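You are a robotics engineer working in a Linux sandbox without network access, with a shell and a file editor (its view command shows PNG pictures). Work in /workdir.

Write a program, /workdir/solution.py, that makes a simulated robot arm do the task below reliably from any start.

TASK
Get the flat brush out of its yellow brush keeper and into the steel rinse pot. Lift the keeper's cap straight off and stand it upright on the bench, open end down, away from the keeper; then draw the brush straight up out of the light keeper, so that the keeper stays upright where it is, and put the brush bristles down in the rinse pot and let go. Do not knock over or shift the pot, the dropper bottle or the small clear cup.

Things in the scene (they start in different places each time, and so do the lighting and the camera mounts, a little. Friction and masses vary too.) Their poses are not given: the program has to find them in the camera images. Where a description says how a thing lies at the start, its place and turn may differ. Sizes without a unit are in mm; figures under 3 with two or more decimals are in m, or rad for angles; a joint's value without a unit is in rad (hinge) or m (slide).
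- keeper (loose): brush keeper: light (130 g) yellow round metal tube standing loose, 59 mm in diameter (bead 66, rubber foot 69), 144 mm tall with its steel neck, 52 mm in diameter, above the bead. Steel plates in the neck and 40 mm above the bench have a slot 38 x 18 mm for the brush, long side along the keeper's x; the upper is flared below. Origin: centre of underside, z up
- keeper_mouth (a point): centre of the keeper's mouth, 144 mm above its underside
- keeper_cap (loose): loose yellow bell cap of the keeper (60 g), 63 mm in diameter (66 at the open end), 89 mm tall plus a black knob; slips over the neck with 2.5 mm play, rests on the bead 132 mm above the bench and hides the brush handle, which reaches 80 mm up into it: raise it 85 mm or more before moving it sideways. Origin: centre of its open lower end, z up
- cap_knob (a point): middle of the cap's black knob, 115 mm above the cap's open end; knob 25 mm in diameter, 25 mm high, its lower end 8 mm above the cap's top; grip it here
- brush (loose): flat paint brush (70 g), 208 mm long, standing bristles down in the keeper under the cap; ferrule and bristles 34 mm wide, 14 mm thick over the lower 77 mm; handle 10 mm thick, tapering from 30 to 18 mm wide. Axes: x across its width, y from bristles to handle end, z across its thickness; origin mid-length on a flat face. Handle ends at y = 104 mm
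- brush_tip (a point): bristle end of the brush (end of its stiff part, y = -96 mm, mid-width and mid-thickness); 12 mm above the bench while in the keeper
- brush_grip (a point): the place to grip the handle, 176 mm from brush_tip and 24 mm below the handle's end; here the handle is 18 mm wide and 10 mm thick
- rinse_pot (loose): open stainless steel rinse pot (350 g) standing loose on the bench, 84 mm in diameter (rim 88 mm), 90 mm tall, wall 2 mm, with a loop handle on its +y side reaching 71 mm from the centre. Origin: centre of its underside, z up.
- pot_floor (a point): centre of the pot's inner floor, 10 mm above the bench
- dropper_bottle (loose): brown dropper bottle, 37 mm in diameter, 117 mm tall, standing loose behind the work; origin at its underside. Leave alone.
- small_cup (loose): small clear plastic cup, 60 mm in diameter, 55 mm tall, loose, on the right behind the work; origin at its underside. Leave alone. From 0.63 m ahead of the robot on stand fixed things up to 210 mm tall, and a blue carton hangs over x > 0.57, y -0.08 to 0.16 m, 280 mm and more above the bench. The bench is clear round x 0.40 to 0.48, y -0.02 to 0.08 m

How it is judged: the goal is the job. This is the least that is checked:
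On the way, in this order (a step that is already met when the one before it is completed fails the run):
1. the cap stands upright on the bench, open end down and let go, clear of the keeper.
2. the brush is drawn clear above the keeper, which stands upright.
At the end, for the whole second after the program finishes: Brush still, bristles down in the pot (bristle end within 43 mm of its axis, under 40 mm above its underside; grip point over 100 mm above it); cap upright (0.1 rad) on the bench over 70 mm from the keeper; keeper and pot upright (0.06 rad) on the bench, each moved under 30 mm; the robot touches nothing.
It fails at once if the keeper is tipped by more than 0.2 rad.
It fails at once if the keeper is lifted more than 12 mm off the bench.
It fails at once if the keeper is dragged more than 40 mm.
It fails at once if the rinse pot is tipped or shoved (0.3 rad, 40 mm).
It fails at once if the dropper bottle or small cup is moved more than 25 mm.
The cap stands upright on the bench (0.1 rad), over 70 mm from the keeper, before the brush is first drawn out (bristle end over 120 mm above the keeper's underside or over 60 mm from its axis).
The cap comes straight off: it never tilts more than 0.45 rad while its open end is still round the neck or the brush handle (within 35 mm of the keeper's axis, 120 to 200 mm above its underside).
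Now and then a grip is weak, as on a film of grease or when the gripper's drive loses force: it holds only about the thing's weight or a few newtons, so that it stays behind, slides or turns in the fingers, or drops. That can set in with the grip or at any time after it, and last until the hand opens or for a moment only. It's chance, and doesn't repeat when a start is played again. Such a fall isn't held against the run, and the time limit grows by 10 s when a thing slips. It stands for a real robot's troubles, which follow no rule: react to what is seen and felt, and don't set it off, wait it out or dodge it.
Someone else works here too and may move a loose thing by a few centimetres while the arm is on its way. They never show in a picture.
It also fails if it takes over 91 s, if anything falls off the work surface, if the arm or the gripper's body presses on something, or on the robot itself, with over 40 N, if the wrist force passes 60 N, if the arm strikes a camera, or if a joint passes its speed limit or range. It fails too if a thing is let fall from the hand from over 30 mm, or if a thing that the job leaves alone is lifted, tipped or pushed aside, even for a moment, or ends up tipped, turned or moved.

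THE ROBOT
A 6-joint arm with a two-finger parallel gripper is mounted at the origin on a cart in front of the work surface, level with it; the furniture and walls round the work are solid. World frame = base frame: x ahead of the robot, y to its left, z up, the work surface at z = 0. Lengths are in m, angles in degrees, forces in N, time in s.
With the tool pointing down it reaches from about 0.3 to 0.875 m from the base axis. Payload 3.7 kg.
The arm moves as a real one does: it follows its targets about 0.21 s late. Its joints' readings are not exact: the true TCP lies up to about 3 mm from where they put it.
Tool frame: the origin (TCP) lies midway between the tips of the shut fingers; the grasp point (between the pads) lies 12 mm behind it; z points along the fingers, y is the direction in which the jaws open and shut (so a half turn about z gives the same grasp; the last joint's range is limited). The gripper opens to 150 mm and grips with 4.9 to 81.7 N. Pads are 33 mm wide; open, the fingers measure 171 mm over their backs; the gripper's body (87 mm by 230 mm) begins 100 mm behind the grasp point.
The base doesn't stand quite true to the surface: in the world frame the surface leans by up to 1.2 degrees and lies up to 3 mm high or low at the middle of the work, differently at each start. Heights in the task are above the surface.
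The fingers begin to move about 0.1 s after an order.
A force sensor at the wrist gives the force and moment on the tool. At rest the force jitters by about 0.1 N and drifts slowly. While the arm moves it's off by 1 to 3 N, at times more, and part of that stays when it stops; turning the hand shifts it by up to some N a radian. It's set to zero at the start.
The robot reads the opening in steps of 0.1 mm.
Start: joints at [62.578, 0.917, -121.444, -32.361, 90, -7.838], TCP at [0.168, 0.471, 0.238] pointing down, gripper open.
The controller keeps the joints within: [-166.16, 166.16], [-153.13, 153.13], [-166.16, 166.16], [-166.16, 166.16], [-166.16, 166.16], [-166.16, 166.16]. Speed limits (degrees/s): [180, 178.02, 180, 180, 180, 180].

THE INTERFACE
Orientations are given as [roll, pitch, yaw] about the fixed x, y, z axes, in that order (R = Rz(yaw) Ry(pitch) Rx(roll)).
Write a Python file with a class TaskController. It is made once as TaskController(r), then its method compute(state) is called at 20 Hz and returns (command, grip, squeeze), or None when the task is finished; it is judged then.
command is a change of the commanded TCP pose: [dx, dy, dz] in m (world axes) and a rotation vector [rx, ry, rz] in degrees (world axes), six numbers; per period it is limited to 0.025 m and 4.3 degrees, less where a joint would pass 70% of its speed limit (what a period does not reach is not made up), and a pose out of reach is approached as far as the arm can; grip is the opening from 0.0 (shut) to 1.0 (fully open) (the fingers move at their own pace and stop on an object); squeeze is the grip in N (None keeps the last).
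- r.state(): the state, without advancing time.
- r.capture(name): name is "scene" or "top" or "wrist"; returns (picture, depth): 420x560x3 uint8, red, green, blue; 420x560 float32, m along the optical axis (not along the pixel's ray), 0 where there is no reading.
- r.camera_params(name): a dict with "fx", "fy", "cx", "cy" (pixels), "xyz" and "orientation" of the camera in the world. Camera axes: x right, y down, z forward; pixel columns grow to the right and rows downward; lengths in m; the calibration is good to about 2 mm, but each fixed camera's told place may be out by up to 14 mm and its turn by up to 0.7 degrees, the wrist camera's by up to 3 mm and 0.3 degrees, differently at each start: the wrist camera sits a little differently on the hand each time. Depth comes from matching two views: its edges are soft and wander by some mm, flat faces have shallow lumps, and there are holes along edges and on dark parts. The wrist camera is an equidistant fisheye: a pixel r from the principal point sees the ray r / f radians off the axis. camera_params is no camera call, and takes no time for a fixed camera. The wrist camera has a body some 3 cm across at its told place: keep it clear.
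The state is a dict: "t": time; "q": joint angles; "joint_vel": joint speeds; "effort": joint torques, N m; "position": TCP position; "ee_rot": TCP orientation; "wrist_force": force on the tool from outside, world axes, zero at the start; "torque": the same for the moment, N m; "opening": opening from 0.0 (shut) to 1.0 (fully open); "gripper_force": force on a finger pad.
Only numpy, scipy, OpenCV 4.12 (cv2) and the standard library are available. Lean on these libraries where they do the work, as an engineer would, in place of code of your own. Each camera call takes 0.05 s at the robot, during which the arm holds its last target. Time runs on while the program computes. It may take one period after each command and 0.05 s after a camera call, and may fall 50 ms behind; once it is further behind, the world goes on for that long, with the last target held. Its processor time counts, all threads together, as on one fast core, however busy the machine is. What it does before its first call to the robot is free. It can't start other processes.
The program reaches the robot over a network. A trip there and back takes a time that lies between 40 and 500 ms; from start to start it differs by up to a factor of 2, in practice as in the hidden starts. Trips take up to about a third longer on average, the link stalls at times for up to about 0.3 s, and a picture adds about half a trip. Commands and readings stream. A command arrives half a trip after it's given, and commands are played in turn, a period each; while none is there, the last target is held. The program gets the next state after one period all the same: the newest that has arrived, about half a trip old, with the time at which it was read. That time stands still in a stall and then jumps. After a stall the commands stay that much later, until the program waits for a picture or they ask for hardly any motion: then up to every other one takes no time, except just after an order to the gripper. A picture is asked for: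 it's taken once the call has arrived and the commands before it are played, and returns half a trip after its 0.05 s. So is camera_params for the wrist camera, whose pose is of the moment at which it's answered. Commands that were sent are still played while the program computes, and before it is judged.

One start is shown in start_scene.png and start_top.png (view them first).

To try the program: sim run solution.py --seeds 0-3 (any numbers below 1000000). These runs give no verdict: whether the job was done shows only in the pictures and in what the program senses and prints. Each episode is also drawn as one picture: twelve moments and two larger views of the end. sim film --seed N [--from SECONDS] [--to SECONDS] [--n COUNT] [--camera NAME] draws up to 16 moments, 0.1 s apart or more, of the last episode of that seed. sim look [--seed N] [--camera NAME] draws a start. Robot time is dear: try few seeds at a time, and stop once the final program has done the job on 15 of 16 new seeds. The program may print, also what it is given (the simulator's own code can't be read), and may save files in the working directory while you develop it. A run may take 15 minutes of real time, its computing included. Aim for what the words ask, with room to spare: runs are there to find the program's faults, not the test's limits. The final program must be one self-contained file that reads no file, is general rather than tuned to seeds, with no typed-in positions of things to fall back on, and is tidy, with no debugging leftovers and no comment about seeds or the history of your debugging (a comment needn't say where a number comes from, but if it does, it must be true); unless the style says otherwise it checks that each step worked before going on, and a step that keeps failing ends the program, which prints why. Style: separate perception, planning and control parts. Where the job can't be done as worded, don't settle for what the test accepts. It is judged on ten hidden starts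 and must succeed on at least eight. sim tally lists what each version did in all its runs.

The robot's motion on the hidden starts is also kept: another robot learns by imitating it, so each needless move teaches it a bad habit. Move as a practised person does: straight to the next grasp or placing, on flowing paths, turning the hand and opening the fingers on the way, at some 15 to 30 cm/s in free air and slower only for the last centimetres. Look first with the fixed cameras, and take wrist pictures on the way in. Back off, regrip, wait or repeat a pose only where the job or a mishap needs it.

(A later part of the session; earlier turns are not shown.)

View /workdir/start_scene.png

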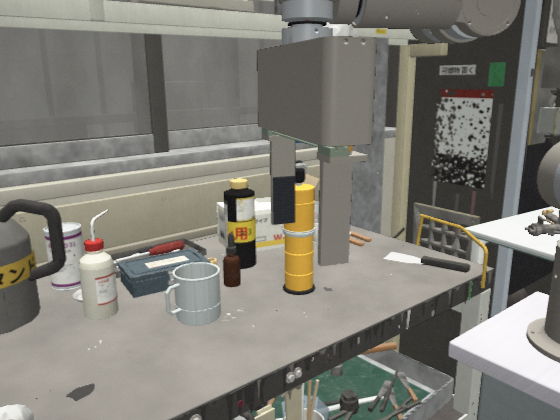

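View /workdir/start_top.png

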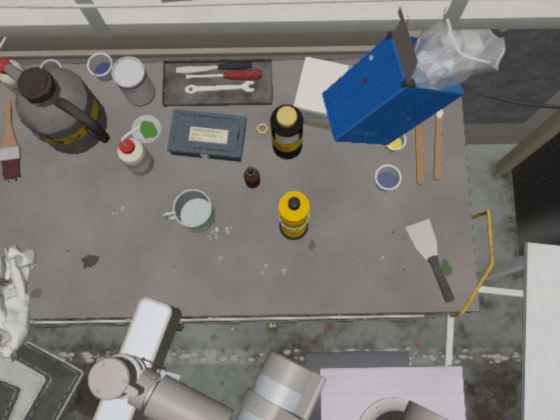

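```bash
cd /workdir && wc -l solution.py && awk 'length>120{print FILENAME": "FNR": "length}' solution.py; sed -n 1,420p solution.py
```

```bash
cd /workdir && sed -n 420,850p solution.py
```

```bash
cd /workdir && sed -n 850,1300p solution.py
```

```text
1293 solution.py
solution.py: 330: 121
solution.py: 354: 121
solution.py: 801: 124
solution.py: 823: 127
solution.py: 827: 122
solution.py: 1139: 122
solution.py: 1164: 124
"""Uncap the brush keeper, draw the brush out and stand it in the rinse pot.

The top camera gives the layout; the wrist camera refines every grasp and
placing on the way in and checks the outcome. Cap and brush go through the
same cycle - find, pick, put, check - which starts again from whatever is seen
if a grip fails or a thing falls.

Positions are in the bench frame: the world frame, levelled so that z = 0 is
the work surface. A hand pose is [x, y, z, roll, pitch, yaw] in m and degrees;
zero angles point the fingers down with the wrist camera ahead.
"""
from dataclasses import dataclass, replace
from itertools import product

import cv2
import numpy as np
from scipy.interpolate import CubicHermiteSpline
from scipy.ndimage import map_coordinates
from scipy.optimize import least_squares
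from scipy.spatial import cKDTree
from scipy.spatial.transform import Rotation

cv2.setNumThreads(1)

# ---------------------------------------------------------------------------
# Sizes and shared geometry
# ---------------------------------------------------------------------------

PERIOD = 0.05
UP = np.array([0.0, 0.0, 1.0])
WORK_LOW, WORK_HIGH = np.array([0.29, -0.13]), np.array([0.625, 0.74])

SHOULDER_HEIGHT, SIDE_OFFSET = 0.2746, 0.0682
UPPER_ARM, FOREARM, WRIST_LINK, TOOL_LENGTH = 0.4156, 0.3268, 0.2126, 0.2768
MAX_OPENING, GRASP_DEPTH, PAD_HALF_WIDTH = 0.150, 0.012, 0.0165

KEEPER_RADIUS, KEEPER_HEIGHT, BEAD_RADIUS, BEAD_HEIGHT = 0.035, 0.144, 0.033, 0.132
CAP_RADIUS, CAP_LID, CAP_KNOB = 0.0315, 0.091, 0.115
BRUSH_LENGTH, BRUSH_GRIP, BRUSH_SEAT = 0.200, 0.176, 0.012
POT_RADIUS, POT_HEIGHT, POT_FLOOR = 0.043, 0.090, 0.010


@dataclass(frozen=True)
class Kind:
    """Sizes of one of the two things to be moved."""
    name: str
    length: float
    radius: float
    lying_height: float     # of its axis when it lies on the bench
    least_gap: float        # between the fingers while they hold it
    grips: tuple            # (distance from its foot, finger opening); the first is the proper one

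    @property
    def opening(self):
        return self.grips[0][1]


CAP = Kind("cap", CAP_KNOB + 0.0125, 0.033, 0.033, 0.016, ((CAP_KNOB, 0.066), (0.060, 0.095)))
BRUSH = Kind("brush", BRUSH_LENGTH, 0.017, 0.007, 0.005,
             ((BRUSH_GRIP, 0.050), (0.150, 0.050), (0.125, 0.050), (0.090, 0.055), (0.050, 0.060)))


@dataclass
class Thing:
    """The cap or the brush as seen."""
    kind: Kind
    foot: np.ndarray            # centre of the open end, or the bristle end
    axis: np.ndarray            # from the foot towards the end that is gripped
    flat: float | None = None   # yaw of the brush's width while it is in the keeper

    @property
    def top(self):
        return self.foot + self.kind.length * self.axis

    @property
    def spine(self):
        return np.linspace(self.foot, self.top, 12)

    @property
    def tilt(self):
        return np.degrees(np.arccos(np.clip(self.axis[2], -1, 1)))

    def lean(self, yaw):
        """Angle by which the axis leans towards the given yaw."""
        return np.degrees(np.arctan2(self.axis @ heading(yaw), self.axis[2]))


class Failure(Exception):
    """The job cannot go on."""


def norm(v):
    return np.linalg.norm(v, axis=-1)


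def unit(v):
    return v / norm(v)[..., None]


def apart(a, b):
    """Distance on the bench, heights aside."""
    return np.sqrt((a[..., 0] - float(b[0])) ** 2 + (a[..., 1] - float(b[1])) ** 2)


def at(xy, z):
    return np.array([xy[0], xy[1], z])


def heading(yaw):
    return np.array([np.cos(np.radians(yaw)), np.sin(np.radians(yaw)), 0.0])


def bearing(v):
    return np.degrees(np.arctan2(v[1], v[0]))


def wrap(angle, period=360.0):
    return (angle + period / 2) % period - period / 2


def euler(angles):
    return Rotation.from_euler("xyz", angles, degrees=True)


def hand_rotation(pose):
    return euler(pose[..., 3:] + [180.0, 0.0, 0.0])


def hand_pose(position, rotation, near_yaw):
    roll, pitch, yaw = rotation.as_euler("xyz", degrees=True)
    return np.r_[position, wrap(roll - 180), pitch, near_yaw + wrap(yaw - near_yaw)]


def in_work_area(points):
    x, y = points[..., 0], points[..., 1]
    return (x > WORK_LOW[0]) & (x < WORK_HIGH[0]) & (y > WORK_LOW[1]) & (y < WORK_HIGH[1])


def forward_kinematics(joints):
    """World position and rotation of the TCP."""
    q1, q2, q3, q4, q5, q6 = np.radians(joints)
    turn = Rotation.from_euler("z", q1)
    pitches = np.array([q2, q2 - q3, q2 - q3 + q4])
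    links = np.array([UPPER_ARM, FOREARM, WRIST_LINK])
    wrist = turn.apply([links @ np.sin(pitches), SIDE_OFFSET, SHOULDER_HEIGHT + links @ np.cos(pitches)])
    flange = Rotation.from_matrix([[0, -1, 0], [0, 0, -1], [1, 0, 0]])
    rotation = turn * Rotation.from_euler("YZY", [pitches[2], q5, -q6]) * flange
    return wrist + rotation.apply(TOOL_LENGTH * UP), rotation


class Bench:
    """The work surface's place in the world frame."""
    PIVOT = at((WORK_LOW + WORK_HIGH) / 2, 0.0)

    def __init__(self, plane=(0.0, 0.0, 0.0)):
        """plane: the slopes along x and y, and the height at PIVOT."""
        self.plane = np.array(plane)
        self.origin = self.PIVOT + plane[2] * UP
        self.tilt = Rotation.from_rotvec([plane[1], -plane[0], 0.0])

    def from_world(self, position, rotation):
        back = self.tilt.inv()
        return back.apply(position - self.origin) + self.PIVOT, back * rotation

    def to_world(self, position, rotation):
        return self.tilt.apply(position - self.PIVOT) + self.origin, self.tilt * rotation


# ---------------------------------------------------------------------------
# Perception
# ---------------------------------------------------------------------------

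CELL = 0.004
MAP_LOW = WORK_LOW - 0.12
MAP_SHAPE = tuple(np.ceil((WORK_HIGH + 0.12 - MAP_LOW) / CELL).astype(int))
MAP_XY = MAP_LOW + CELL * (np.moveaxis(np.indices(MAP_SHAPE), 0, -1) + 0.5)


class Lens:
    """Pinhole or equidistant fisheye projection."""

    def __init__(self, params, fisheye):
        self.focal = np.array([params["fx"], params["fy"]])
        self.centre = np.array([params["cx"], params["cy"]])
        self.fisheye = fisheye
        self.rays = self.ray(np.dstack(np.meshgrid(np.arange(560), np.arange(420)))).astype(np.float32)

    def ray(self, pixel):
        xy = (pixel - self.centre) / self.focal
        if self.fisheye:
            angle = np.hypot(xy[..., :1], xy[..., 1:]) + 1e-9
            xy = xy * np.tan(angle) / angle
        return np.concatenate([xy, np.ones_like(xy[..., :1])], axis=-1)

    def pixel(self, point):
        xy, z = point[..., :2], point[..., 2:]
        if self.fisheye:
            r = np.hypot(xy[..., :1], xy[..., 1:]) + 1e-9
            return self.centre + self.focal * xy * np.arctan2(r, z) / r
        return self.centre + self.focal * xy / z


class View:
    """One picture, with a point in the bench frame for each pixel."""

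    def __init__(self, lens, picture, depth, position, rotation, hand=None):
        self.lens, self.hand = lens, hand
        self.eye, self.axes = position, rotation.as_matrix()
        self.points = cv2.transform(lens.rays * depth[..., None], np.c_[self.axes, self.eye])
        self.height = np.where(depth > 0, self.points[..., 2], np.nan)
        self.on_bench = (depth > 0) & in_work_area(self.points)
        self.shade = log_grey(picture)
        hsv = cv2.cvtColor(picture, cv2.COLOR_RGB2HSV)
        self.yellow = cv2.inRange(hsv, (17, 105, 70), (35, 255, 255)) > 0
        self.brown = (cv2.inRange(hsv, (0, 60, 30), (10, 200, 255))
                      | cv2.inRange(hsv, (175, 60, 30), (180, 200, 255))) > 0

    def pixel(self, points):
        return self.lens.pixel((points - self.eye) @ self.axes)

    def shade_at(self, points):
        return sample(self.shade, self.pixel(points))

    def on_level(self, mask, z):
        """Where the rays of the masked pixels meet the height z."""
        ray = self.lens.rays[mask] @ self.axes.T
        return self.eye + ray * (z - self.eye[2]) / ray[:, 2:]

    def height_map(self, low, high, mask=True):
        """Per map cell, the greatest height seen between low and high, else nan."""
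        points = self.points[mask & (self.height > low) & (self.height < high)]
        cells = np.floor((points[:, :2] - MAP_LOW) / CELL).astype(int)
        inside = np.all((cells >= 0) & (cells < MAP_SHAPE), axis=1)
        heights = np.full(MAP_SHAPE, low, np.float32)
        np.maximum.at(heights, tuple(cells[inside].T), points[inside, 2])
        return np.where(heights > np.float32(low), heights, np.nan)


def sample(image, pixels):
    return map_coordinates(image, [pixels[..., 1], pixels[..., 0]], order=1, mode="nearest")


def log_grey(picture):
    grey = cv2.cvtColor(picture, cv2.COLOR_RGB2GRAY).astype(np.float32)
    return cv2.GaussianBlur(np.log(grey + 10), (0, 0), 0.7)


def grid(step, count, dimensions):
    ticks = step * np.arange(-count, count + 1)
    return np.stack(np.meshgrid(*[ticks] * dimensions, indexing="ij"), axis=-1).reshape(-1, dimensions)


def morph(mask, operation, size):
    return cv2.morphologyEx(mask.astype(np.uint8), operation, np.ones((size, size), np.uint8)) > 0


def blobs(mask, least_area):
    """The mask's connected parts, largest first."""
    _, labels, stats, _ = cv2.connectedComponentsWithStats(mask.astype(np.uint8))
    areas = stats[1:, cv2.CC_STAT_AREA]
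    return (labels == i + 1 for i in np.argsort(-areas) if areas[i] >= least_area)


def fit_bench(lens, depth, position, rotation):
    """The plane of the work surface in a depth picture, or None if too little shows."""
    z = depth[::4, ::4]
    points = rotation.apply(lens.rays[::4, ::4][z > 0] * z[z > 0, None]) + position
    points = points[in_work_area(points) & (np.abs(points[:, 2]) < 0.05)]
    if len(points) < 600:
        return None
    design = np.c_[points[:, :2] - Bench.PIVOT[:2], np.ones(len(points))]
    plane = np.array([0.0, 0.0, np.median(points[:, 2])])
    for band in (0.015, 0.008, 0.005, 0.004):
        flat = np.abs(design @ plane - points[:, 2]) < band
        plane = np.linalg.lstsq(design[flat], points[flat, 2], rcond=None)[0]
    return Bench(plane)


def calibrate_mount(lens, picture, position, rotation, opening):
    """The wrist camera's place on the hand, from the outline of the dark finger pads."""
    half, thickness, tip, heel = 0.0153, 0.0021, -0.002, -0.0635
    axes = rotation.as_matrix()
    outline, normals = [], []
    for side in (-1, 1):
        face = side * (opening / 2 + 0.0007)
        back = face + side * thickness
        middle = lens.pixel((np.array([0, face, (tip + heel) / 2]) - position) @ axes)
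        for start, end in (((-half, face, tip), (half, face, tip)), ((-half, face, tip), (-half, face, heel)),
                           ((half, back, tip), (half, back, heel)), ((-half, back, heel), (half, back, heel))):
            edge = np.linspace(start, end, 14)[1:-1]
            pixels = lens.pixel((edge - position) @ axes)
            normal = unit(np.gradient(pixels, axis=0)[:, ::-1] * [1, -1])
            outline.append(edge)
            normals.append(normal * np.sign(np.sum((pixels - middle) * normal, axis=1, keepdims=True)))
    outline, normals, shade = np.vstack(outline), np.vstack(normals), log_grey(picture)
    for shifts in (grid(0.001, 4, 3), grid(0.00025, 3, 3)):
        pixels = lens.pixel((outline - (position + shifts)[:, None]) @ axes)
        contrast = np.tanh(2 * (sample(shade, pixels + normals) - sample(shade, pixels - normals)))
        position = position + shifts[np.argmax(contrast.mean(axis=1))]
    return position


def find_ring(view, heights, radius, hollow, near):
    """Centre and score of the best ring of points in a height band."""
    reach = 18
    r = norm(grid(CELL, reach, 2)).reshape(2 * reach + 1, -1)
    wall, outside = np.abs(r - radius) < 0.005, np.abs(r - radius - 0.024) < 0.008
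    kernel = wall / wall.sum() - outside / outside.sum() - (r < hollow) / max(np.sum(r < hollow), 1)
    score = cv2.filter2D(np.isfinite(view.height_map(*heights)).astype(np.float32), -1, kernel)
    score[~in_work_area(MAP_XY) if near is None else apart(MAP_XY, near) > 0.10] = -1
    best = np.unravel_index(np.argmax(score), MAP_SHAPE)
    return MAP_XY[best], score[best]


def snap_circle(view, centre, z, bright, dark, step):
    """Shift level circles until the picture is lighter at the radius bright than at the radii dark."""
    spokes = np.array([heading(angle) for angle in range(0, 360, 10)])
    for shifts in (grid(step, 7, 2), grid(step / 3, 2, 2)):
        centres = at(centre, z) + np.c_[shifts, np.zeros(len(shifts))]
        ring, *beside = (view.shade_at(centres[:, None] + radius * spokes) for radius in (bright, *dark))
        contrast = np.tanh(3 * (ring - beside)).mean(axis=(0, 2))
        centre = centres[np.argmax(contrast), :2]
    return centre, contrast.max()


def find_pot(view, near=None):
    centre, score = find_ring(view, (0.025, POT_HEIGHT + 0.01), POT_RADIUS - 0.003, 0.018, near)
    if score < 0.25:
        return None
    centre, contrast = snap_circle(view, centre, POT_HEIGHT, POT_RADIUS, (POT_RADIUS - 0.005, POT_RADIUS + 0.005), 0.002)
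    return centre if score + 2 * contrast > 0.75 else None


def find_open_keeper(view, near):
    centre, score = find_ring(view, (BEAD_HEIGHT - 0.015, KEEPER_HEIGHT + 0.008), BEAD_RADIUS - 0.006, 0.0, near)
    if score < 0.45:
        return None
    centre, contrast = snap_circle(view, centre, BEAD_HEIGHT, BEAD_RADIUS - 0.002, (BEAD_RADIUS + 0.001,), 0.001)
    return centre if contrast > 0.3 else None


def find_capped_keeper(view):
    lid = next(blobs(view.yellow & view.on_bench & (np.abs(view.height - BEAD_HEIGHT - CAP_LID) < 0.025), 80), None)
    return None if lid is None else np.median(view.points[lid], axis=0)[:2].astype(float)


def find_relief(view, keeper, pot, thing=None):
    """Height map of whatever else is on the bench, nan where it does not show."""
    tall = view.yellow & (apart(view.points, keeper) < 0.06) | (view.height > 0.25)
    heights = view.height_map(-0.02, 0.25, ~morph(tall, cv2.MORPH_DILATE, 15))
    known = (apart(MAP_XY, keeper) < KEEPER_RADIUS + 0.025) | (apart(MAP_XY, pot) < POT_RADIUS + 0.015)
    if thing is not None:
        for point in thing.spine:
            known |= (apart(MAP_XY, point) < thing.kind.radius + 0.015) & (heights < point[2] + thing.kind.radius + 0.02)
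    heights[known | (MAP_XY[..., 0] < WORK_LOW[0] + 0.05)] = 0.0
    return heights


def fit_cap(points, lid, axis):
    """Fit a closed cylinder to points; returns the cap and the share of points on it."""
    across = np.linalg.svd(axis[None])[2][1:]

    def distance(x):
        direction = unit(axis + x[3:] @ across)
        offsets = points - lid - x[:3]
        along = offsets @ direction
        out = np.c_[norm(offsets - along[:, None] * direction) - CAP_RADIUS, np.abs(along + CAP_LID / 2) - CAP_LID / 2]
        return norm(np.maximum(out, 0)) + np.minimum(out.max(axis=1), 0)

    fit = least_squares(distance, np.zeros(5), loss="soft_l1", f_scale=0.002,
                        x_scale=[1, 1, 1, 20, 20], ftol=1e-2, max_nfev=15)
    axis = unit(axis + fit.x[3:] @ across)
    lid = lid + fit.x[:3]
    if axis[2] < 0.5:   # seen from the side, only the end of the yellow tells where the lid is
        lid = lid + axis * min(np.percentile((points - lid) @ axis, 98) + 0.003, 0.0)
    return Thing(CAP, lid - CAP_LID * axis, axis), np.mean(np.abs(fit.fun) < 0.005)


def centre_on_knob(view, cap):
    """An upright cap, placed by the dark patch that its knob makes on its lid."""
    lid = view.yellow & (np.abs(view.height - cap.foot[2] - CAP_LID) < 0.008) & (apart(view.points, cap.top) < 0.04)
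    if lid.sum() < 200:
        return cap
    hull = cv2.convexHull(cv2.findNonZero(lid.astype(np.uint8)))
    inside = cv2.fillConvexPoly(np.zeros(lid.shape, np.uint8), hull, 1) > 0
    z = np.median(view.height[lid]) - CAP_LID
    for patch in blobs(morph(inside & ~view.yellow, cv2.MORPH_OPEN, 5), 100):
        knob = view.on_level(patch, z + CAP_KNOB).mean(axis=0)
        if apart(knob, cap.top) < 0.008:
            return Thing(CAP, at(knob, z), UP)
    return Thing(CAP, at(cap.foot + CAP_LID * cap.axis, z), UP)


def has_knob(view, cap, blob):
    """Whether something dark and solid is where the cap's knob would be."""
    centres = cap.foot + cap.axis * np.linspace(CAP_KNOB - 0.005, CAP_KNOB + 0.005, 3)[:, None]
    column, row = np.maximum(view.pixel(centres[1]), 12).astype(int)
    around = view.points[row - 12:row + 13, column - 12:column + 13]
    dark = view.shade_at(centres).mean() < np.median(view.shade[blob]) - 0.55
    return dark and np.sum(norm(around - centres[1]) < 0.02) > 20


def find_cap(view, keeper):
    """The cap in any attitude: on the keeper, standing or lying."""
    body = (apart(view.points, keeper) < KEEPER_RADIUS + 0.008) & (view.height < BEAD_HEIGHT + 0.005)
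    mask = morph(view.yellow, cv2.MORPH_ERODE, 3) & ~body & (view.height > -0.01) & (view.height < 0.33)
    for blob in blobs(morph(mask, cv2.MORPH_CLOSE, 3), 200):
        if view.on_bench[blob].mean() < 0.5:
            continue
        points = view.points[blob & mask].astype(float)
        summit = np.percentile(points[:, 2], 90)
        points = points[points[:, 2] > summit - CAP_LID + 0.005]
        points = points[::max(1, len(points) // 300)]
        middle = np.median(points, axis=0)
        guesses = [(at(middle, summit), UP)] if summit > 0.075 else []
        guesses += [(at(middle, summit - CAP_RADIUS) + CAP_LID / 2 * heading(yaw), heading(yaw))
                    for yaw in range(0, 360, 60)]
        for guess in guesses:
            cap, share = fit_cap(points, *guess)
            if share > 0.8 and cap.tilt < 105 and has_knob(view, cap, blob):
```

```text
            if share > 0.8 and cap.tilt < 105 and has_knob(view, cap, blob):
                return centre_on_knob(view, cap) if cap.tilt < 6 else cap
    return None


def find_cap_slide(view, foot):
    """How far the held cap hangs below where its foot is expected; zero if its lid does not show."""
    lid = foot + CAP_LID * UP
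    points = view.points[morph(view.yellow, cv2.MORPH_ERODE, 3) & np.isfinite(view.height)]
    points = points[norm(points - lid) < 0.05]
    return lid[2] - np.percentile(points[:, 2], 75) if len(points) > 100 else 0.0


def slot_yaw(view, keeper, rough):
    """The yaw of the keeper's slot, from the straight edges of its plates and the handle's rough yaw."""
    offsets = grid(0.0007, 30, 2)
    spots = at(keeper, KEEPER_HEIGHT - 0.004) + np.c_[offsets, np.zeros(len(offsets))]
    pixels = view.pixel(spots)
    handle = sample(morph(view.brown, cv2.MORPH_DILATE, 5).astype(np.float32), pixels) > 0
    along_x, along_y = np.gradient(sample(view.shade, pixels).reshape(61, 61))
    edges = (along_x + 1j * along_y).ravel()[(norm(offsets) < 0.020) & ~handle]
    yaw = np.degrees(np.angle(np.sum(np.abs(edges) ** 2 * np.exp(4j * np.angle(edges))))) / 4
    # That leaves a quarter turn open: the slot runs along the longer edges and the handle's width.
    lengthwise = -np.sum(edges ** 2) / np.sum(np.abs(edges) ** 2) + 0.5 * np.exp(2j * np.radians(rough))
    return yaw if (lengthwise * np.exp(-2j * np.radians(yaw))).real > 0 else yaw + 90


def find_kept_brush(view, keeper):
    """The brush standing in the keeper, from the lighter end face of its handle."""
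    handle = view.brown & (apart(view.points, keeper) < 0.04) & (view.height > 0.19) & (view.height < 0.30)
    if handle.sum() < 25:
        return None
    z = np.percentile(view.height[handle], 85)
    patch = next(blobs(view.brown & morph(handle & (view.height > z - 0.012), cv2.MORPH_DILATE, 7), 1))
    shades = view.shade[patch]
    lit = next(blobs(patch & (view.shade > np.mean(np.percentile(shades, [10, 90]))), 10), None)
    if lit is None:
        return None
    face = view.on_level(lit, z)
    top = face.mean(axis=0)
    rough = bearing(np.linalg.svd(face - top, full_matrices=False)[2][0])
    if apart(top, keeper) < 0.003:
        top, axis = at((top[:2] + keeper) / 2, z), UP
    else:
        axis = unit(top - at(keeper, max(0.04, z - BRUSH_LENGTH)))
    return Thing(BRUSH, top - BRUSH_LENGTH * axis, axis, slot_yaw(view, keeper, rough))


def find_loose_brush(view):
    """The brush outside the keeper, from the line of its brown handle."""
    mask = view.brown & view.on_bench & (view.height < 0.24)
    for blob in blobs(morph(mask, cv2.MORPH_CLOSE, 5), 60):
        points = view.points[blob & mask].astype(float)
        centre = points.mean(axis=0)
        axis = np.linalg.svd(points - centre, full_matrices=False)[2][0]
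        along = (points - centre) @ axis
        aside = norm(points - centre - along[:, None] * axis)
        low, high = np.percentile(along, [1, 99])
        if not 0.095 < high - low < 0.16 or np.percentile(aside, 80) > 0.015:
            continue
        if abs(axis[2]) > 0.3:
            forward = axis[2] > 0
        else:
            raised = view.points[view.on_bench & (view.height > 0.005)]
            heads = [np.sum(norm(raised - centre - end * axis) < 0.02) for end in (low - 0.03, high + 0.03)]
            forward = heads[0] > heads[1]
        top, axis = (centre + high * axis, axis) if forward else (centre + low * axis, -axis)
        return Thing(BRUSH, top - BRUSH_LENGTH * axis, axis)
    return None


def find_potted_brush(view, pot):
    """The brush standing or leaning in the pot: its handle rises out of the rim."""
    mask = view.brown & (apart(view.points, pot) < 0.13) & (view.height > 0.06) & (view.height < 0.23)
    for blob in blobs(morph(mask, cv2.MORPH_CLOSE, 5), 30):
        points = view.points[blob & mask].astype(float)
        low, high = np.percentile(points[:, 2], [5, 90])
        root, top = points[points[:, 2] <= low].mean(axis=0), points[points[:, 2] >= high].mean(axis=0)
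        if top[2] > 0.14 and apart(root, pot) < POT_RADIUS + 0.005:
            axis = unit(top - root)
            return Thing(BRUSH, top - BRUSH_LENGTH * axis, axis)
    return None


class Cameras:
    """Takes pictures and works out where they were taken from."""

    def __init__(self, robot):
        self.robot = robot
        params = robot.camera_params("wrist")
        picture, depth = robot.capture("wrist")
        state = robot.state()
        hand = euler(state["ee_rot"])
        self.lens = Lens(params, fisheye=True)
        self.mount_turn = hand.inv() * euler(params["orientation"])
        self.mount = calibrate_mount(self.lens, picture, hand.inv().apply(params["xyz"] - state["position"]),
                                     self.mount_turn, state["opening"] * MAX_OPENING)
        self.bench, self.bench_weight = Bench(), 0.0
        self.measure_bench(depth, state["position"], hand, travel=0.0)

    def measure_bench(self, depth, position, rotation, travel):
        """Average a picture's bench into the bench frame, the less the further the hand moved meanwhile."""
        seen = fit_bench(self.lens, depth, position + rotation.apply(self.mount), rotation * self.mount_turn)
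        if seen is None:
            return self.bench
        weight = (0.002 + 0.15 * travel) ** -2
        self.bench_weight += weight
        self.bench = Bench(self.bench.plane + (seen.plane - self.bench.plane) * weight / self.bench_weight)
        return seen

    def top(self):
        params = self.robot.camera_params("top")
        lens, pose = Lens(params, fisheye=False), (np.array(params["xyz"]), euler(params["orientation"]))
        picture, depth = self.robot.capture("top")
        bench = fit_bench(lens, depth, *pose)
        if bench is None:
            raise Failure("the top camera does not show the bench")
        return View(lens, picture, depth, *bench.from_world(*pose))

    def wrist(self):
        """A picture from the hand, which may be moving."""
        before = self.robot.state()
        picture, depth = self.robot.capture("wrist")
        after = self.robot.state()
        position, rotation = forward_kinematics(self.joints_at_exposure(before, after))
        seen = self.measure_bench(depth, position, rotation, norm(after["position"] - before["position"]))
        # The hand's height is told better by the bench below it than by the picture's timing.
        below = at(position, 0.0), rotation
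        position = position + UP * (seen.from_world(*below)[0][2] - self.bench.from_world(*below)[0][2])
        position, rotation = self.bench.from_world(position, rotation)
        return View(self.lens, picture, depth, position + rotation.apply(self.mount), rotation * self.mount_turn,
                    hand_pose(position, rotation, 0.0))

    @staticmethod
    def joints_at_exposure(before, after):
        """A call lasts one and a half trips plus a period; the picture is taken after one trip."""
        span = after["t"] - before["t"]
        if span <= PERIOD:
            return after["q"]
        motion = CubicHermiteSpline([0, span], [before["q"], after["q"]], [before["joint_vel"], after["joint_vel"]])
        return motion((span - PERIOD) / 1.5)


# ---------------------------------------------------------------------------
# Planning
# ---------------------------------------------------------------------------

# Obstacles are upright rounded boxes: centre xy, half sizes xy, corner radius, bottom, top.
CARTON = (0.87, 0.04, 0.28, 0.10, 0.02, 0.28, 1.0)
BACK_ROW = (1.02, 0.25, 0.30, 0.80, 0.0, 0.0, 0.21)
VOXEL = 3 * CELL

HOVER = 0.025           # fingertips above a thing's top when the hand looks before gripping
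CARRY_MARGIN = 0.032    # below a carried thing, enough for it to slide in the fingers
LINK_RADIUS, BASE_RADIUS = 0.055, 0.15
GOOD_ROOM, LEAST_ROOM = 0.020, 0.007


def cylinder(xy, radius, top):
    return xy[0], xy[1], 0.0, 0.0, radius, 0.0, top


def hand_outline(opening):
    """Points in the tool frame on the fingers, and on the gripper's body and camera."""
    fingers = [(x, side * (opening / 2 + out), z) for x in (-PAD_HALF_WIDTH, PAD_HALF_WIDTH)
               for side in (-1, 1) for out in (0.0, 0.011) for z in (0.0, -0.04, -0.08)]
    body = [(x, y, z) for x in (-0.0435, 0.0, 0.0435) for y in np.linspace(-0.115, 0.115, 11)
            for z in (-0.112, -0.17, -0.23)]
    camera = [(0.092, y, z) for y in (-0.041, -0.005) for z in (-0.19, -0.225)]
    return np.array(fingers), np.array(body + camera)


def swept(points, poses):
    """Where points given in the tool frame are at each of the poses."""
    return (poses[:, None, :3] + points @ hand_rotation(poses).inv().as_matrix()).reshape(-1, 3)


def solve_wrist(poses):
    """Inverse kinematics along a path: whether the arm can follow it, and points along its wrist."""
    axes = hand_rotation(poses).as_matrix()
    tool_x, tool_z = axes[:, :, 0], axes[:, :, 2]
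    outer = poses[:, :3] - TOOL_LENGTH * tool_z
    q1 = np.arctan2(outer[:, 1], outer[:, 0]) - np.arcsin(np.minimum(SIDE_OFFSET / norm(outer[:, :2]), 1))
    ahead, left = np.c_[np.cos(q1), np.sin(q1), 0 * q1], np.c_[-np.sin(q1), np.cos(q1), 0 * q1]
    q5 = np.arccos(-np.sum(tool_z * left, axis=1))
    pitch = np.arctan2(-tool_z[:, 2], np.sum(tool_z * ahead, axis=1))
    link = np.sin(pitch)[:, None] * ahead + np.cos(pitch)[:, None] * UP
    inner = outer - WRIST_LINK * link
    q6 = np.degrees(np.arctan2(-np.sum(tool_x * np.cross(-tool_z, link), axis=1), np.sum(tool_x * link, axis=1)))
    forward = np.sum(inner * ahead, axis=1)
    span = np.hypot(forward, inner[:, 2] - SHOULDER_HEIGHT)
    able = (np.all((span > 0.18) & (span < 0.72) & (forward > 0.08)) and np.all(np.abs(np.degrees(q5) - 90) < 62)
            and np.all(np.abs(q6) < 160) and np.all(np.abs(np.diff(q6)) < 120))
    return able, np.vstack([outer, (outer + inner) / 2, inner])


class Obstacles:
    """Rounded boxes, and a tree of points that fill the clutter."""

    def __init__(self, boxes, clutter):
        self.boxes, self.clutter = np.array(boxes), clutter

    def distance(self, points):
        boxes = self.boxes
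        aside = norm(np.maximum(np.abs(points[:, None, :2] - boxes[:, :2]) - boxes[:, 2:4], 0)) - boxes[:, 4]
        above = np.maximum(points[:, None, 2] - boxes[:, 6], boxes[:, 5] - points[:, None, 2])
        to_clutter = self.clutter.query(points, distance_upper_bound=0.09)[0].min() - VOXEL / 2
        return min(np.hypot(np.maximum(aside, 0), np.maximum(above, 0)).min(), to_clutter)

    def highest_between(self, start, end, width):
        """Top of the tallest standing obstacle within width of the straight way."""
        way = np.linspace(start[:2], end[:2], 10)[:, None]
        posts = self.boxes[np.all(self.boxes[:, 2:4] == 0, axis=1)]
        posts = posts[norm(way - posts[:, :2]).min(axis=0) < width + posts[:, 4]]
        clutter = self.clutter.data[norm(way - self.clutter.data[:, :2]).min(axis=0) < width]
        return np.max(np.r_[posts[:, 6], clutter[:, 2], 0.0])

    def room_along(self, route, opening, steps=5):
        """The robot's least clearance along a list of poses; negative if it cannot follow them."""
        poses = np.vstack([np.linspace(a, b, steps + 1)[1:] for a, b in zip(route, route[1:])])
        able, wrist = solve_wrist(poses)
        if not able:
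            return -1.0
        fingers, body = (swept(outline, poses) for outline in hand_outline(opening))
        return min(self.distance(np.vstack([fingers, body])), body[:, 2].min(), norm(body[:, :2]).min() - BASE_RADIUS,
                   self.distance(wrist) - LINK_RADIUS, wrist[:, 2].min() - LINK_RADIUS)


def crowding(room):
    """Cost of a tight route, in degrees of hand turning that are worth spending to avoid it."""
    return np.inf if room < LEAST_ROOM else 60.0 * max(GOOD_ROOM - room, 0.0) / (GOOD_ROOM - LEAST_ROOM)


def cheapest(options, work_out):
    """Options are (base cost, ...); work_out(...) gives (further cost, result). Returns (cost, result)."""
    best = (np.inf, None)
    for base, *option in sorted(options, key=lambda option: option[0]):
        if base >= best[0]:
            break
        further, result = work_out(*option)
        if base + further < best[0]:
            best = (base + further, result)
    return best


def backed_off(pose, distance):
    return np.r_[pose[:3] - hand_rotation(pose).apply(distance * UP), pose[3:]]


def at_height(pose, z):
    return np.r_[pose[:2], z, pose[3:]]


@dataclass(frozen=True)
class Hold:
    """How a thing sits in the hand. Its axis lies in the plane between the jaws."""
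    grip: float         # along its axis from its foot to the grasp point
    opening: float      # of the fingers before and after
    slant: float        # angle between the thing and the fingers
    shift: float = 0.0  # of the grasp point off the axis, to keep the fingers off the bench

    @property
    def levered(self):
        """Whether the thing is picked up far from upright, so that its weight twists the grip."""
        return abs(self.slant) > 25

    def pose(self, foot, yaw, lean=0.0):
        """The hand's pose on a thing that leans towards yaw."""
        along = hand_rotation(np.array([0, 0, 0, 0, lean, yaw])).apply([self.shift, 0.0, -self.grip])
        return backed_off(np.r_[foot + along, 0.0, lean + self.slant, yaw], -GRASP_DEPTH)

    def off_the_bench(self, foot, yaw, lean):
        pose = self.pose(foot, yaw, lean)
        short = 0.003 + PAD_HALF_WIDTH * abs(np.sin(np.radians(pose[4]))) - pose[2]
        return replace(self, shift=-short / np.sin(np.radians(lean))) if short > 0 and abs(lean) > 45 else self


@dataclass
class Plan:
    """One pick and put."""
    kind: Kind
    hold: Hold
    approach: list          # poses up to the one from which the hand looks
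    grasp: np.ndarray
    straight: np.ndarray    # the thing is lined up with the keeper, if it is in or on it
    lift: np.ndarray        # straight above that, at carrying height
    place: np.ndarray
    upright: bool = True    # False if the thing is only laid down where there is more room

    def resembles(self, hold, yaw):
        return hold.grip == self.hold.grip and abs(hold.slant - self.hold.slant) < 5 and abs(yaw - self.grasp[5]) < 14


class Planner:
    """Knows where things stand, and chooses grasps, places and routes among them."""

    def __init__(self, keeper, pot):
        self.keeper, self.pot, self.cap = keeper, pot, None
        self.relief, self.clutter = np.zeros(MAP_SHAPE, np.float32), None

    def update_relief(self, heights, allowance=0.0):
        """Take over the heights that were seen, plus an allowance for softened depth."""
        seen = np.isfinite(heights)
        self.relief[seen] = np.where(heights > 0.018, heights + allowance, 0.0)[seen]
        self.relief = cv2.medianBlur(self.relief, 5)    # drops the streaks that depth edges leave
        tops = cv2.dilate(self.relief, np.ones((3, 3), np.uint8))[1::3, 1::3]
        columns = [MAP_XY[1::3, 1::3][tops > z] for z in np.arange(0.0, 0.3, VOXEL)]
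        self.clutter = cKDTree(np.vstack([np.c_[xy, np.full(len(xy), (layer + 0.5) * VOXEL)]
                                          for layer, xy in enumerate(columns)]))

    def obstacles(self, kind):
        """Everything but the thing to be moved."""
        other = (cylinder(self.keeper, 0.015, BRUSH_SEAT + BRUSH_LENGTH) if kind is CAP
                 else cylinder(self.cap, CAP.radius, CAP.length))
        return Obstacles([CARTON, BACK_ROW, other, cylinder(self.keeper, KEEPER_RADIUS, KEEPER_HEIGHT),
                          cylinder(self.pot, POT_RADIUS + 0.005, POT_HEIGHT)], self.clutter)

    def in_keeper(self, thing):
        return apart(thing.foot, self.keeper) < KEEPER_RADIUS and thing.top[2] > KEEPER_HEIGHT + 0.04

    def cap_is_seated(self, cap):
        return cap.tilt < 6 and abs(cap.foot[2] - BEAD_HEIGHT) < 0.008

    def cap_is_placed(self, cap):
        return (cap.tilt < 6 and abs(cap.foot[2]) < 0.006 and apart(cap.foot, self.keeper) > 0.095
                and apart(cap.foot, self.pot) > POT_RADIUS + CAP.radius + 0.01)

    def free_spots(self, start, radius, count):
        """Places with that much room: near, away from the bench's edge, the keeper in the camera's view."""
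        to_clutter = CELL * cv2.distanceTransform((self.relief == 0).astype(np.uint8), cv2.DIST_L2, 5)
        spots = MAP_XY[::4, ::4][to_clutter[::4, ::4] > radius]
        spots = spots[in_work_area(spots - 0.06) & in_work_area(spots + [0.09, 0.10]) & (norm(spots) > 0.39)]
        for other, size in ((self.keeper, 0.075), (self.pot, 0.085), (self.cap, 0.05)):
            if other is not None:
                spots = spots[apart(spots, other) > radius + size]
        past_pot = apart(np.linspace(start[:2], spots, 8), self.pot).min(axis=0)
        cost = (apart(spots, start) + 2 * np.maximum(0.10 - past_pot, 0)
                + np.maximum(WORK_LOW[0] + 0.14 - spots[:, 0], 0) + np.maximum(spots[:, 0] - self.keeper[0], 0))
        chosen = []
        for spot in spots[np.argsort(cost)]:
            if all(apart(spot, other) > 0.6 * radius for other in chosen):
                chosen.append(spot)
                if len(chosen) == count:
                    break
        return chosen

    def grips(self, thing, hand, shares=(0.5, 0.6, 0.4, 0.7, 0.8, 0.9)):
        """Ways (cost, hold, yaw) to take the thing. One far from upright is taken slantwise:
        the hand takes a share of its tilt, and tilts by the rest to stand it up."""
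        if thing.flat is not None or thing.tilt < 12:
            if thing.flat is None:
                yaws = [(abs(yaw), yaw) for yaw in np.arange(-90.0, 166.0, 15.0)]
            else:   # on the handle's flat faces rather than its edges
                yaws = [(abs(yaw - hand[5]) + 200 * (i % 2), yaw)
                        for i, yaw in enumerate(wrap(thing.flat, 180) + 90 * np.arange(-2, 4))]
            return [(cost + 8 * abs(slant), Hold(*thing.kind.grips[0], slant), yaw)
                    for cost, yaw in yaws for slant in (0.0, -20.0, 20.0)]
        grips = thing.kind.grips
        if thing.tilt < 45:
            grips, shares = grips[:1], (0.0, 0.5, 1.0)
        options = []
        for yaw in bearing(-thing.axis) + 180 * np.arange(-2, 3):
            lean = thing.lean(yaw)
            for (i, grip), (j, share) in product(enumerate(grips), enumerate(shares)):
                hold = Hold(*grip, -share * lean).off_the_bench(thing.foot, yaw, lean)
                unseen = 60 * (hold.slant < 0)
                if -150 < yaw < 210:
                    options.append((abs(yaw - hand[5]) / 3 + 40 * i + 25 * j + unseen, hold, yaw))
        return options

    def picking(self, thing, hand, hold, yaw):
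        """Cost, approach and grasp. The approach ends where the hand looks at the thing from above."""
        kind, obstacles, slant = thing.kind, self.obstacles(thing.kind), np.radians(hold.slant)
        grasp = hold.pose(thing.foot, yaw, thing.lean(yaw))
        beyond = min((kind.length - hold.grip) * np.cos(slant), 0.03) + kind.radius * abs(np.sin(slant))
        approach = [backed_off(grasp, beyond + GRASP_DEPTH + HOVER)]
        away = approach[0] - hand
        near = norm(away[:2]) < 0.07 and abs(away[4]) < 25 and abs(away[5]) < (25 if hold.levered else 100)
        if not near or away[2] > 0.012:
            height = max(approach[0][2], hand[2])
            if not near:
                height = max(height, approach[0][2] + 0.05, obstacles.highest_between(hand, approach[0], 0.07) + 0.03, 0.22)
            approach = [at_height(hand, height), at_height(approach[0], height), *approach]
        return crowding(obstacles.room_along([*approach, grasp], hold.opening)), approach, grasp

    def carrying(self, kind, hold, straight, place, height):
        """Cost and lift pose of the way from straight to place at the given height."""
        obstacles = self.obstacles(kind)
        if obstacles.room_along([backed_off(place, 0.05), place], hold.opening, steps=2) < LEAST_ROOM:
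            return np.inf, None
        lift = at_height(straight, max(height, straight[2] + 0.03))
        return crowding(obstacles.room_along([straight, lift, at_height(place, lift[2]), place], hold.opening)), lift

    def stand_up(self, thing, hand, grips):
        """The best plan that stands the cap on the bench or the brush in the pot, or None."""
        kind, obstacles = thing.kind, self.obstacles(thing.kind)
        feet = ([at(spot, 0.001) for spot in self.free_spots(thing.foot, 0.075, 4)] if kind is CAP
                else [at(self.pot, POT_FLOOR + 0.002)])

        def take(hold, yaw):
            cost, approach, grasp = self.picking(thing, hand, hold, yaw)
            if cost == np.inf:
                return cost, None
            straight = hold.pose(at(self.keeper, thing.foot[2] + 0.0003 * thing.tilt), yaw) if self.in_keeper(thing) else grasp

            def put(foot, turn):
                place = hold.pose(foot, yaw + turn)
                tallest = obstacles.highest_between(straight, place, kind.length if hold.levered else kind.radius + 0.025)
                further, lift = self.carrying(kind, hold, straight, place, tallest + CARRY_MARGIN + place[2] - foot[2])
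                return further, Plan(kind, hold, approach, grasp, straight, lift, place)

            turns = np.arange(-180, 181, 20) if hold.levered else np.arange(-90, 91, 15)
            further, plan = cheapest([(abs(turn) / (3 if hold.levered else 1) + 5 * rank, foot, turn)
                                      for rank, foot in enumerate(feet) for turn in turns], put)
            return cost + further, plan

        return cheapest(grips, take)[1]

    def roomy_layings(self, thing, hand):
        """(turn, thing) for places where the thing could lie and be stood up from."""
        kind, obstacles = thing.kind, self.obstacles(thing.kind)
        for spot, turn in product(self.free_spots(thing.foot, 0.085, 10), sorted(range(-180, 180, 30), key=abs)):
            axis = heading(bearing(thing.axis) + turn)
            laid = Thing(kind, at(spot, kind.lying_height + 0.001) - axis * kind.length / 2, axis)
            if obstacles.distance(laid.spine) > kind.radius + 0.025 and in_work_area(laid.spine - 0.03).all():
                above = np.r_[spot, 0.3, 0.0, 0.0, hand[5]]
                slantwise = [grip for grip in self.grips(laid, above, shares=(0.5,)) if grip[1].slant > 0]
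                if self.stand_up(laid, above, slantwise[:1]) is not None:
                    yield turn, laid

    def shift_aside(self, thing, hand, grips):
```

```text
    def shift_aside(self, thing, hand, grips):
        """A plan that lays a hemmed-in thing down where there is more room, or None."""
        kind, obstacles, picks = thing.kind, self.obstacles(thing.kind), []
        for base, hold, yaw in grips:
            cost, approach, grasp = self.picking(thing, hand, hold, yaw)
            if cost < np.inf:
                picks.append((base + cost, hold, approach, grasp))
        picks.sort(key=lambda pick: pick[0])
        for turn, laid in self.roomy_layings(thing, hand) if picks else []:
            for (_, hold, approach, grasp), rise in product(picks[:6], (0.04, 0.13, 0.19, 0.26)):
                place = hold.pose(laid.foot, grasp[5] + turn, laid.lean(grasp[5] + turn))
                way = np.linspace(at_height(grasp, grasp[2] + rise), at_height(place, grasp[2] + rise), 15)
                held = hand_rotation(grasp).inv().apply(thing.spine - grasp[:3])
                if obstacles.distance(swept(held, way)) > kind.radius + 0.01:
                    cost, lift = self.carrying(kind, hold, grasp, place, way[0, 2])
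                    if cost < np.inf:
                        return Plan(kind, hold, approach, grasp, grasp, lift, place, upright=False)
        return None

    def plan(self, thing, hand, begun=None):
        """How to move the thing. The grip of a plan already begun is kept if it still works."""
        ways = [(self.stand_up, self.grips(thing, hand))]
        if thing.tilt > 45:
            ways.append((self.shift_aside, self.grips(thing, hand, shares=(1.0, 0.75, 1.25))))
        if begun is not None:
            ways = [(method, [grip for grip in grips if begun.resembles(*grip[1:])]) for method, grips in ways] + ways
        for method, grips in ways:
            plan = method(thing, hand, grips)
            if plan is not None:
                return plan
        raise Failure(f"there is no room to take the {thing.kind.name} from where it is")


# ---------------------------------------------------------------------------
# Control
# ---------------------------------------------------------------------------

FREE_SPEED, DRAW_SPEED, CLOSE_SPEED, TOUCH_SPEED = 0.26, 0.18, 0.14, 0.07
YAW_SPEED, TILT_SPEED = 70.0, 35.0
RAMP = 0.3
HURRY = 1.7     # strokes run this much faster round a picture, to make up for the commands it holds back
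SQUEEZE, LEVER_SQUEEZE = 15.0, 45.0
CONTACT_FORCE = 7.0


class Stroke:
    """A straight move with smooth ends. Strokes add up, so overlapping ones round their corner."""

    def __init__(self, change, speed):
        cruise = max(norm(change[:3]) / speed, abs(change[5]) / YAW_SPEED, norm(change[3:5]) / TILT_SPEED)
        if abs(change[4]) > 15:
            cruise = max(cruise, norm(change[3:]) / (1.3 * TILT_SPEED))
        self.change, self.clock = change, 0.0
        self.ramp = np.clip(cruise, 0.12, RAMP)
        self.cruise = max(cruise, self.ramp)

    def time_left(self):
        return self.cruise + self.ramp - self.clock

    def done(self):
        def run_up(t):
            u = min(max(t / self.ramp, 0.0), 1.0)
            return self.ramp * (u ** 3 - u ** 4 / 2) + max(t - self.ramp, 0.0)

        return self.change * (run_up(self.clock) - run_up(self.clock - self.cruise)) / self.cruise


class Arm:
    """Turns strokes and gripper orders into commands. Its generators yield once a period."""

    def __init__(self, state):
        self.state, self.bench = state, Bench()
        self.sent = np.array(state["position"]), euler(state["ee_rot"])
        self.origin = self.goal = hand_pose(*self.sent, 0.0)
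        self.strokes, self.hurried = [], 0
        self.opening, self.squeeze = MAX_OPENING, SQUEEZE

    def use_bench(self, bench):
        """Change frames without moving."""
        old, new = (hand_pose(*frame.from_world(*self.sent), self.goal[5]) for frame in (self.bench, bench))
        self.bench, self.origin, self.goal = bench, self.origin + new - old, self.goal + new - old

    def measured(self):
        return hand_pose(*self.bench.from_world(self.state["position"], euler(self.state["ee_rot"])), self.goal[5])

    def gap(self):
        return self.state["opening"] * MAX_OPENING

    def move(self, pose, speed=FREE_SPEED):
        change = pose - self.goal
        if norm(change[:3]) > 1e-4 or norm(change[3:]) > 0.05:
            self.strokes.append(Stroke(change, speed))
            self.goal = pose

    def commanded(self):
        return self.origin + sum(stroke.done() for stroke in self.strokes)

    def halt(self):
        self.origin = self.goal = self.commanded()
        self.strokes = []

    def time_left(self):
        return max([stroke.time_left() for stroke in self.strokes], default=0.0)

    def command(self):
        for stroke in self.strokes:
            stroke.clock += PERIOD * (HURRY if self.hurried else 1.0)
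        self.hurried = max(self.hurried - 1, 0)
        if self.time_left() <= 0:
            self.halt()
        pose = self.commanded()
        position, rotation = self.bench.to_world(pose[:3], hand_rotation(pose))
        shift, turn = position - self.sent[0], (rotation * self.sent[1].inv()).as_rotvec(degrees=True)
        share = 1 / max(1.0, norm(shift) / 0.02, norm(turn) / 4.2)
        shift, turn = share * shift, share * turn
        self.sent = self.sent[0] + shift, Rotation.from_rotvec(turn, degrees=True) * self.sent[1]
        return np.r_[shift, turn], self.opening / MAX_OPENING, self.squeeze

    def run(self, overlap=0.0, unless=lambda: False):
        """Play the strokes until overlap seconds are left. Halts and returns False if unless() holds."""
        while self.time_left() > overlap:
            yield
            if unless():
                self.halt()
                return False
        return True

    def settle(self, tolerance, unless=lambda: False):
        """Play the strokes and wait for the hand itself to arrive."""
        if not (yield from self.run(unless=unless)):
            return False
        for _ in range(20):
            if norm(self.measured()[:3] - self.goal[:3]) < tolerance:
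                break
            yield
            if unless():
                return False
        return True

    def follow(self, route, overlap=0.0, unless=lambda: False, last_speed=FREE_SPEED):
        """Pass through the poses without stopping."""
        for pose in route:
            if not (yield from self.run(RAMP, unless)):
                return False
            self.move(pose, last_speed if pose is route[-1] else FREE_SPEED)
        return (yield from self.run(overlap, unless))

    def contact(self):
        """A test for a push on the hand that was not there when it was made."""
        resting = np.array(self.state["wrist_force"])
        return lambda: norm(self.state["wrist_force"] - resting) > CONTACT_FORCE

    def close(self, squeeze):
        start = last = self.gap()
        self.opening, self.squeeze = 0.0, squeeze
        read_at = self.state["t"]
        for _ in range(40):
            yield
            fresh = self.state["t"] > read_at + PERIOD / 2
            stopped = fresh and self.gap() < start - 0.005 and last - self.gap() < 0.0003
            if stopped or self.state["gripper_force"] > 0.8 * squeeze:
                return
            if fresh:
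                last, read_at = self.gap(), self.state["t"]

    def open(self, opening, until_gap):
        self.opening = opening
        for _ in range(40):
            yield
            if self.gap() > until_gap:
                return


# ---------------------------------------------------------------------------
# The job
# ---------------------------------------------------------------------------

ATTEMPTS = 5
LOOKOUT_HEIGHT = 0.265


class TaskController:
    def __init__(self, robot):
        self.robot = robot
        self.arm = Arm(robot.state())
        self.cameras = self.planner = None
        self.brush_yaw = 0.0    # until the cap is off and the brush shows
        self.script = self.job()

    def compute(self, state):
        self.arm.state = state
        try:
            next(self.script)
        except StopIteration:
            print("Done: the cap stands on the bench and the brush is in the pot.")
            return None
        except Failure as failure:
            print(f"Stopped: {failure}.")
            return None
        return self.arm.command()

    def job(self):
        yield from self.uncap(self.survey())
        yield from self.rinse()

    def survey(self):
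        """Lay out the scene from the top camera; returns the cap."""
        self.cameras = Cameras(self.robot)
        self.arm.use_bench(self.cameras.bench)
        for _ in range(ATTEMPTS):
            view = self.cameras.top()
            keeper, pot = find_capped_keeper(view), find_pot(view)
            if keeper is not None and pot is not None:
                self.planner = Planner(keeper, pot)
                self.planner.update_relief(find_relief(view, keeper, pot), allowance=0.025)
                return Thing(CAP, at(keeper, BEAD_HEIGHT), UP)
        raise Failure("the top camera does not show the " + ("keeper" if keeper is None else "pot"))

    def uncap(self, cap):
        """Stand the cap on the bench."""
        planner = self.planner
        for attempt in range(ATTEMPTS):
            placed = yield from self.transfer(cap, just_seen=attempt > 0)
            cap = self.spot(CAP, self.look()) if abs(self.arm.goal[4]) < 15 else None
            if cap is None or not (planner.cap_is_seated(cap) or placed and planner.cap_is_placed(cap)):
                yield from self.withdraw()
                cap, _ = yield from self.search(CAP)
            if planner.cap_is_placed(cap):
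                planner.cap = cap.foot
                return
            print("The cap does not stand clear of the keeper yet: taking it again.")
        raise Failure("the cap could not be stood on the bench")

    def rinse(self):
        """Put the brush into the pot."""
        brush = Thing(BRUSH, at(self.planner.keeper, BRUSH_SEAT), UP, self.brush_yaw)
        for attempt in range(ATTEMPTS):
            placed = yield from self.transfer(brush, just_seen=attempt > 0)
            brush = None if placed else self.spot(BRUSH, self.look())
            if brush is None or brush.flat is None or brush.foot[2] > BRUSH_SEAT + 0.005:
                yield from self.withdraw()
                brush, view = yield from self.search(BRUSH)
                if find_potted_brush(view, self.planner.pot) is not None:
                    return
            print("The brush is not in the pot yet: taking it again.")
        raise Failure("the brush could not be put into the pot")

    def transfer(self, thing, just_seen):
        """One try at moving a thing. Ends with the hand open; returns whether it was set down."""
        arm = self.arm
        plan = yield from self.pick(thing, just_seen)
        opening = thing.kind.opening if plan is None else plan.hold.opening
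        if plan is not None and (yield from self.carry(plan)) and (yield from self.lower(plan)):
            yield from arm.open(opening, until_gap=arm.gap() + 0.001)
            return True
        print(f"No firm hold on the {thing.kind.name}.")
        yield from arm.open(opening, until_gap=opening - 0.02)
        return False

    def look(self):
        view = self.cameras.wrist()
        self.arm.state = self.robot.state()
        self.arm.use_bench(self.cameras.bench)
        return view

    def look_in_passing(self):
        if self.arm.time_left() > 0:
            self.arm.hurried = 2
            while self.arm.hurried:
                yield
            self.arm.hurried = 3
        return self.look()

    def note_pot(self, view):
        pot = find_pot(view, self.planner.pot)
        if pot is not None:
            self.planner.pot = pot
        return pot is not None

    def note_keeper(self, view):
        keeper = find_open_keeper(view, self.planner.keeper)
        if keeper is not None:
            self.planner.keeper = keeper

    def spot(self, kind, view):
        """The cap or the brush in a wrist picture; keeps the keeper's place up to date."""
        planner = self.planner
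        if kind is BRUSH:
            self.note_keeper(view)
            return find_kept_brush(view, planner.keeper) or find_potted_brush(view, planner.pot) or find_loose_brush(view)
        cap = find_cap(view, planner.keeper)
        if cap is not None and planner.cap_is_seated(cap):
            planner.keeper = cap.foot[:2]
        return cap

    def search(self, kind):
        """Find the thing at rest after the hand has let go of it or lost it."""
        arm, planner, last = self.arm, self.planner, None
        sidesteps = [(-0.03, 0.08), (0.0, -0.16), (0.06, 0.08)]
        for _ in range(40):
            view = self.look()
            thing = self.spot(kind, view)
            if thing is not None:
                if kind is CAP and planner.cap_is_seated(thing):
                    return thing, view
                if last is not None and norm(thing.top - last.top) + norm(thing.foot - last.foot) / 4 < 0.005:
                    if thing.top[2] < 0.14:
                        self.note_pot(view)
                        planner.update_relief(find_relief(view, planner.keeper, planner.pot, thing))
                    return thing, view
                last = thing
                yield from arm.run()
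            elif sidesteps:
                height = max(arm.goal[2], LOOKOUT_HEIGHT + 0.05)
                route = [at_height(arm.goal, height), np.r_[arm.goal[:2] + sidesteps.pop(0), height, 0.0, 0.0, arm.goal[5]]]
                if planner.obstacles(kind).room_along([arm.goal, *route], kind.opening) > LEAST_ROOM:
                    yield from arm.follow(route)
            else:
                break
        raise Failure(f"the {kind.name} is not to be seen at rest")

    def pick(self, thing, just_seen):
        """Go to the thing, correcting by wrist pictures, and grip it. Returns the plan, or None."""
        arm, plan = self.arm, None
        for _ in range(2 * ATTEMPTS):
            plan = self.planner.plan(thing, arm.goal, plan)
            arm.opening = plan.hold.opening
            error = plan.grasp - arm.goal
            ahead, aside, deeper = np.abs(hand_rotation(plan.grasp).inv().apply(error[:3]))
            if just_seen and ahead < 0.03 and aside < 0.015 and deeper < 0.012 and np.abs(error[3:]).max() < 15:
                arm.move(plan.grasp, TOUCH_SPEED)
                if norm(error[:3]) > 0.004 or norm(error[3:]) > 6:
                    yield from arm.run()
                yield from arm.close(LEVER_SQUEEZE if plan.hold.levered else SQUEEZE)
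                return None if self.dropped(plan) else plan
            arrived = False
            if not just_seen or len(plan.approach) > 1:
                yield from self.travel(plan.approach)
            else:
                arrived = yield from self.reach_in(plan)
            view = yield from self.look_in_passing()
            seen, just_seen = self.spot(thing.kind, view), True
            if seen is None and not arrived:    # at the grasp itself the fingers may hide it
                return None
            thing = seen or thing
            if not arrived:
                self.note_pot(view)
        return None

    def travel(self, route):
        """Take the empty hand to its next look, rising on the way if it starts in the open."""
        arm = self.arm
        if len(route) == 3 and apart(arm.goal, route[-1]) > 0.2 and arm.goal[2] > 0.22:
            arm.move(route[0], CLOSE_SPEED)
            arm.move(route[1])
            route = route[2:]
        yield from arm.follow(route, 0.35, last_speed=CLOSE_SPEED)

    def reach_in(self, plan):
        """From above the thing to the grasp, lining up first; backs off and returns False on a bump."""
        arm = self.arm
        direction = hand_rotation(plan.grasp).apply(UP)
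        arm.move(backed_off(plan.grasp, (plan.grasp - arm.goal)[:3] @ direction), CLOSE_SPEED)
        yield from arm.run(0.45)
        arm.move(plan.grasp, CLOSE_SPEED)
        if (yield from arm.run(unless=arm.contact())):
            return True
        arm.move(plan.approach[-1], CLOSE_SPEED)
        yield from arm.run()
        return False

    def dropped(self, plan):
        return self.arm.gap() < plan.kind.least_gap

    def carry(self, plan):
        """Draw the thing straight up and bring it to just above its place."""
        arm = self.arm

        def trouble():
            return self.dropped(plan) or norm(arm.state["wrist_force"]) > 25

        def slackened():
            early = arm.commanded()[2] < plan.grasp[2] + 0.5 * (plan.lift[2] - plan.grasp[2])
            return early and arm.state["gripper_force"] < 0.5 * arm.squeeze

        arm.move(plan.straight, TOUCH_SPEED)
        yield from arm.run(RAMP)
        arm.move(plan.lift, DRAW_SPEED)
        if not (yield from arm.run(RAMP, lambda: trouble() or slackened())):
            if not self.dropped(plan):
                arm.move(plan.straight, CLOSE_SPEED)
                touched = arm.contact()
                yield from arm.settle(0.005, lambda: touched() or self.dropped(plan))
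            return False
        above = plan.place[2] + (POT_HEIGHT + 0.01 if plan.kind is BRUSH and plan.upright else 0.03)
        route = [at_height(plan.place, plan.lift[2]), at_height(plan.place, min(above, plan.lift[2]))]
        if (yield from arm.follow(route, 0.35, trouble, 0.22 if plan.kind is CAP else DRAW_SPEED)):
            return True
        if not self.dropped(plan):
            raise Failure(f"the {plan.kind.name} ran into something")
        return False

    def lower(self, plan):
        """Look once more at the place and the held thing, then set it down."""
        arm, place = self.arm, plan.place
        if plan.upright and plan.kind is CAP:
            view = yield from self.look_in_passing()
            slide = find_cap_slide(view, view.hand[:3] - plan.hold.pose(np.zeros(3), place[5])[:3])
            if slide > 0.002 and not plan.hold.levered:
                place = at_height(place, place[2] + slide)
            self.note_keeper(view)
            brush = find_kept_brush(view, self.planner.keeper)
            if brush is not None:
                self.brush_yaw = brush.flat
        elif plan.upright:
            if not self.note_pot((yield from self.look_in_passing())):
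                yield from arm.run()
                self.note_pot(self.look())
            place = plan.hold.pose(at(self.planner.pot, POT_FLOOR + 0.002), place[5])
            arm.move(at_height(place, arm.goal[2]), CLOSE_SPEED)
            yield from arm.run(0.3)
        touched = arm.contact()

        def stop():
            return touched() or self.dropped(plan)

        if arm.goal[2] > place[2] + 0.04:
            arm.move(at_height(place, place[2] + 0.02), DRAW_SPEED)
        if (yield from arm.run(0.3, stop)):
            arm.move(place, TOUCH_SPEED)
            yield from arm.settle(0.004, stop)
        if self.dropped(plan):
            return False
        if arm.measured()[2] > place[2] + 0.035:
            raise Failure(f"the {plan.kind.name} met something on its way down")
        return True

    def withdraw(self):
        """Raise the open hand to where the camera sees what it has let go of."""
        arm = self.arm
        route = [backed_off(arm.goal, 0.06)] if abs(arm.goal[4]) > 15 else [arm.goal]
        route.append(at_height(route[0], max(route[0][2], LOOKOUT_HEIGHT)))
        route.append(np.r_[arm.goal[:2], route[1][2], 0.0, 0.0, arm.goal[5]])
        yield from arm.follow(route)
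```

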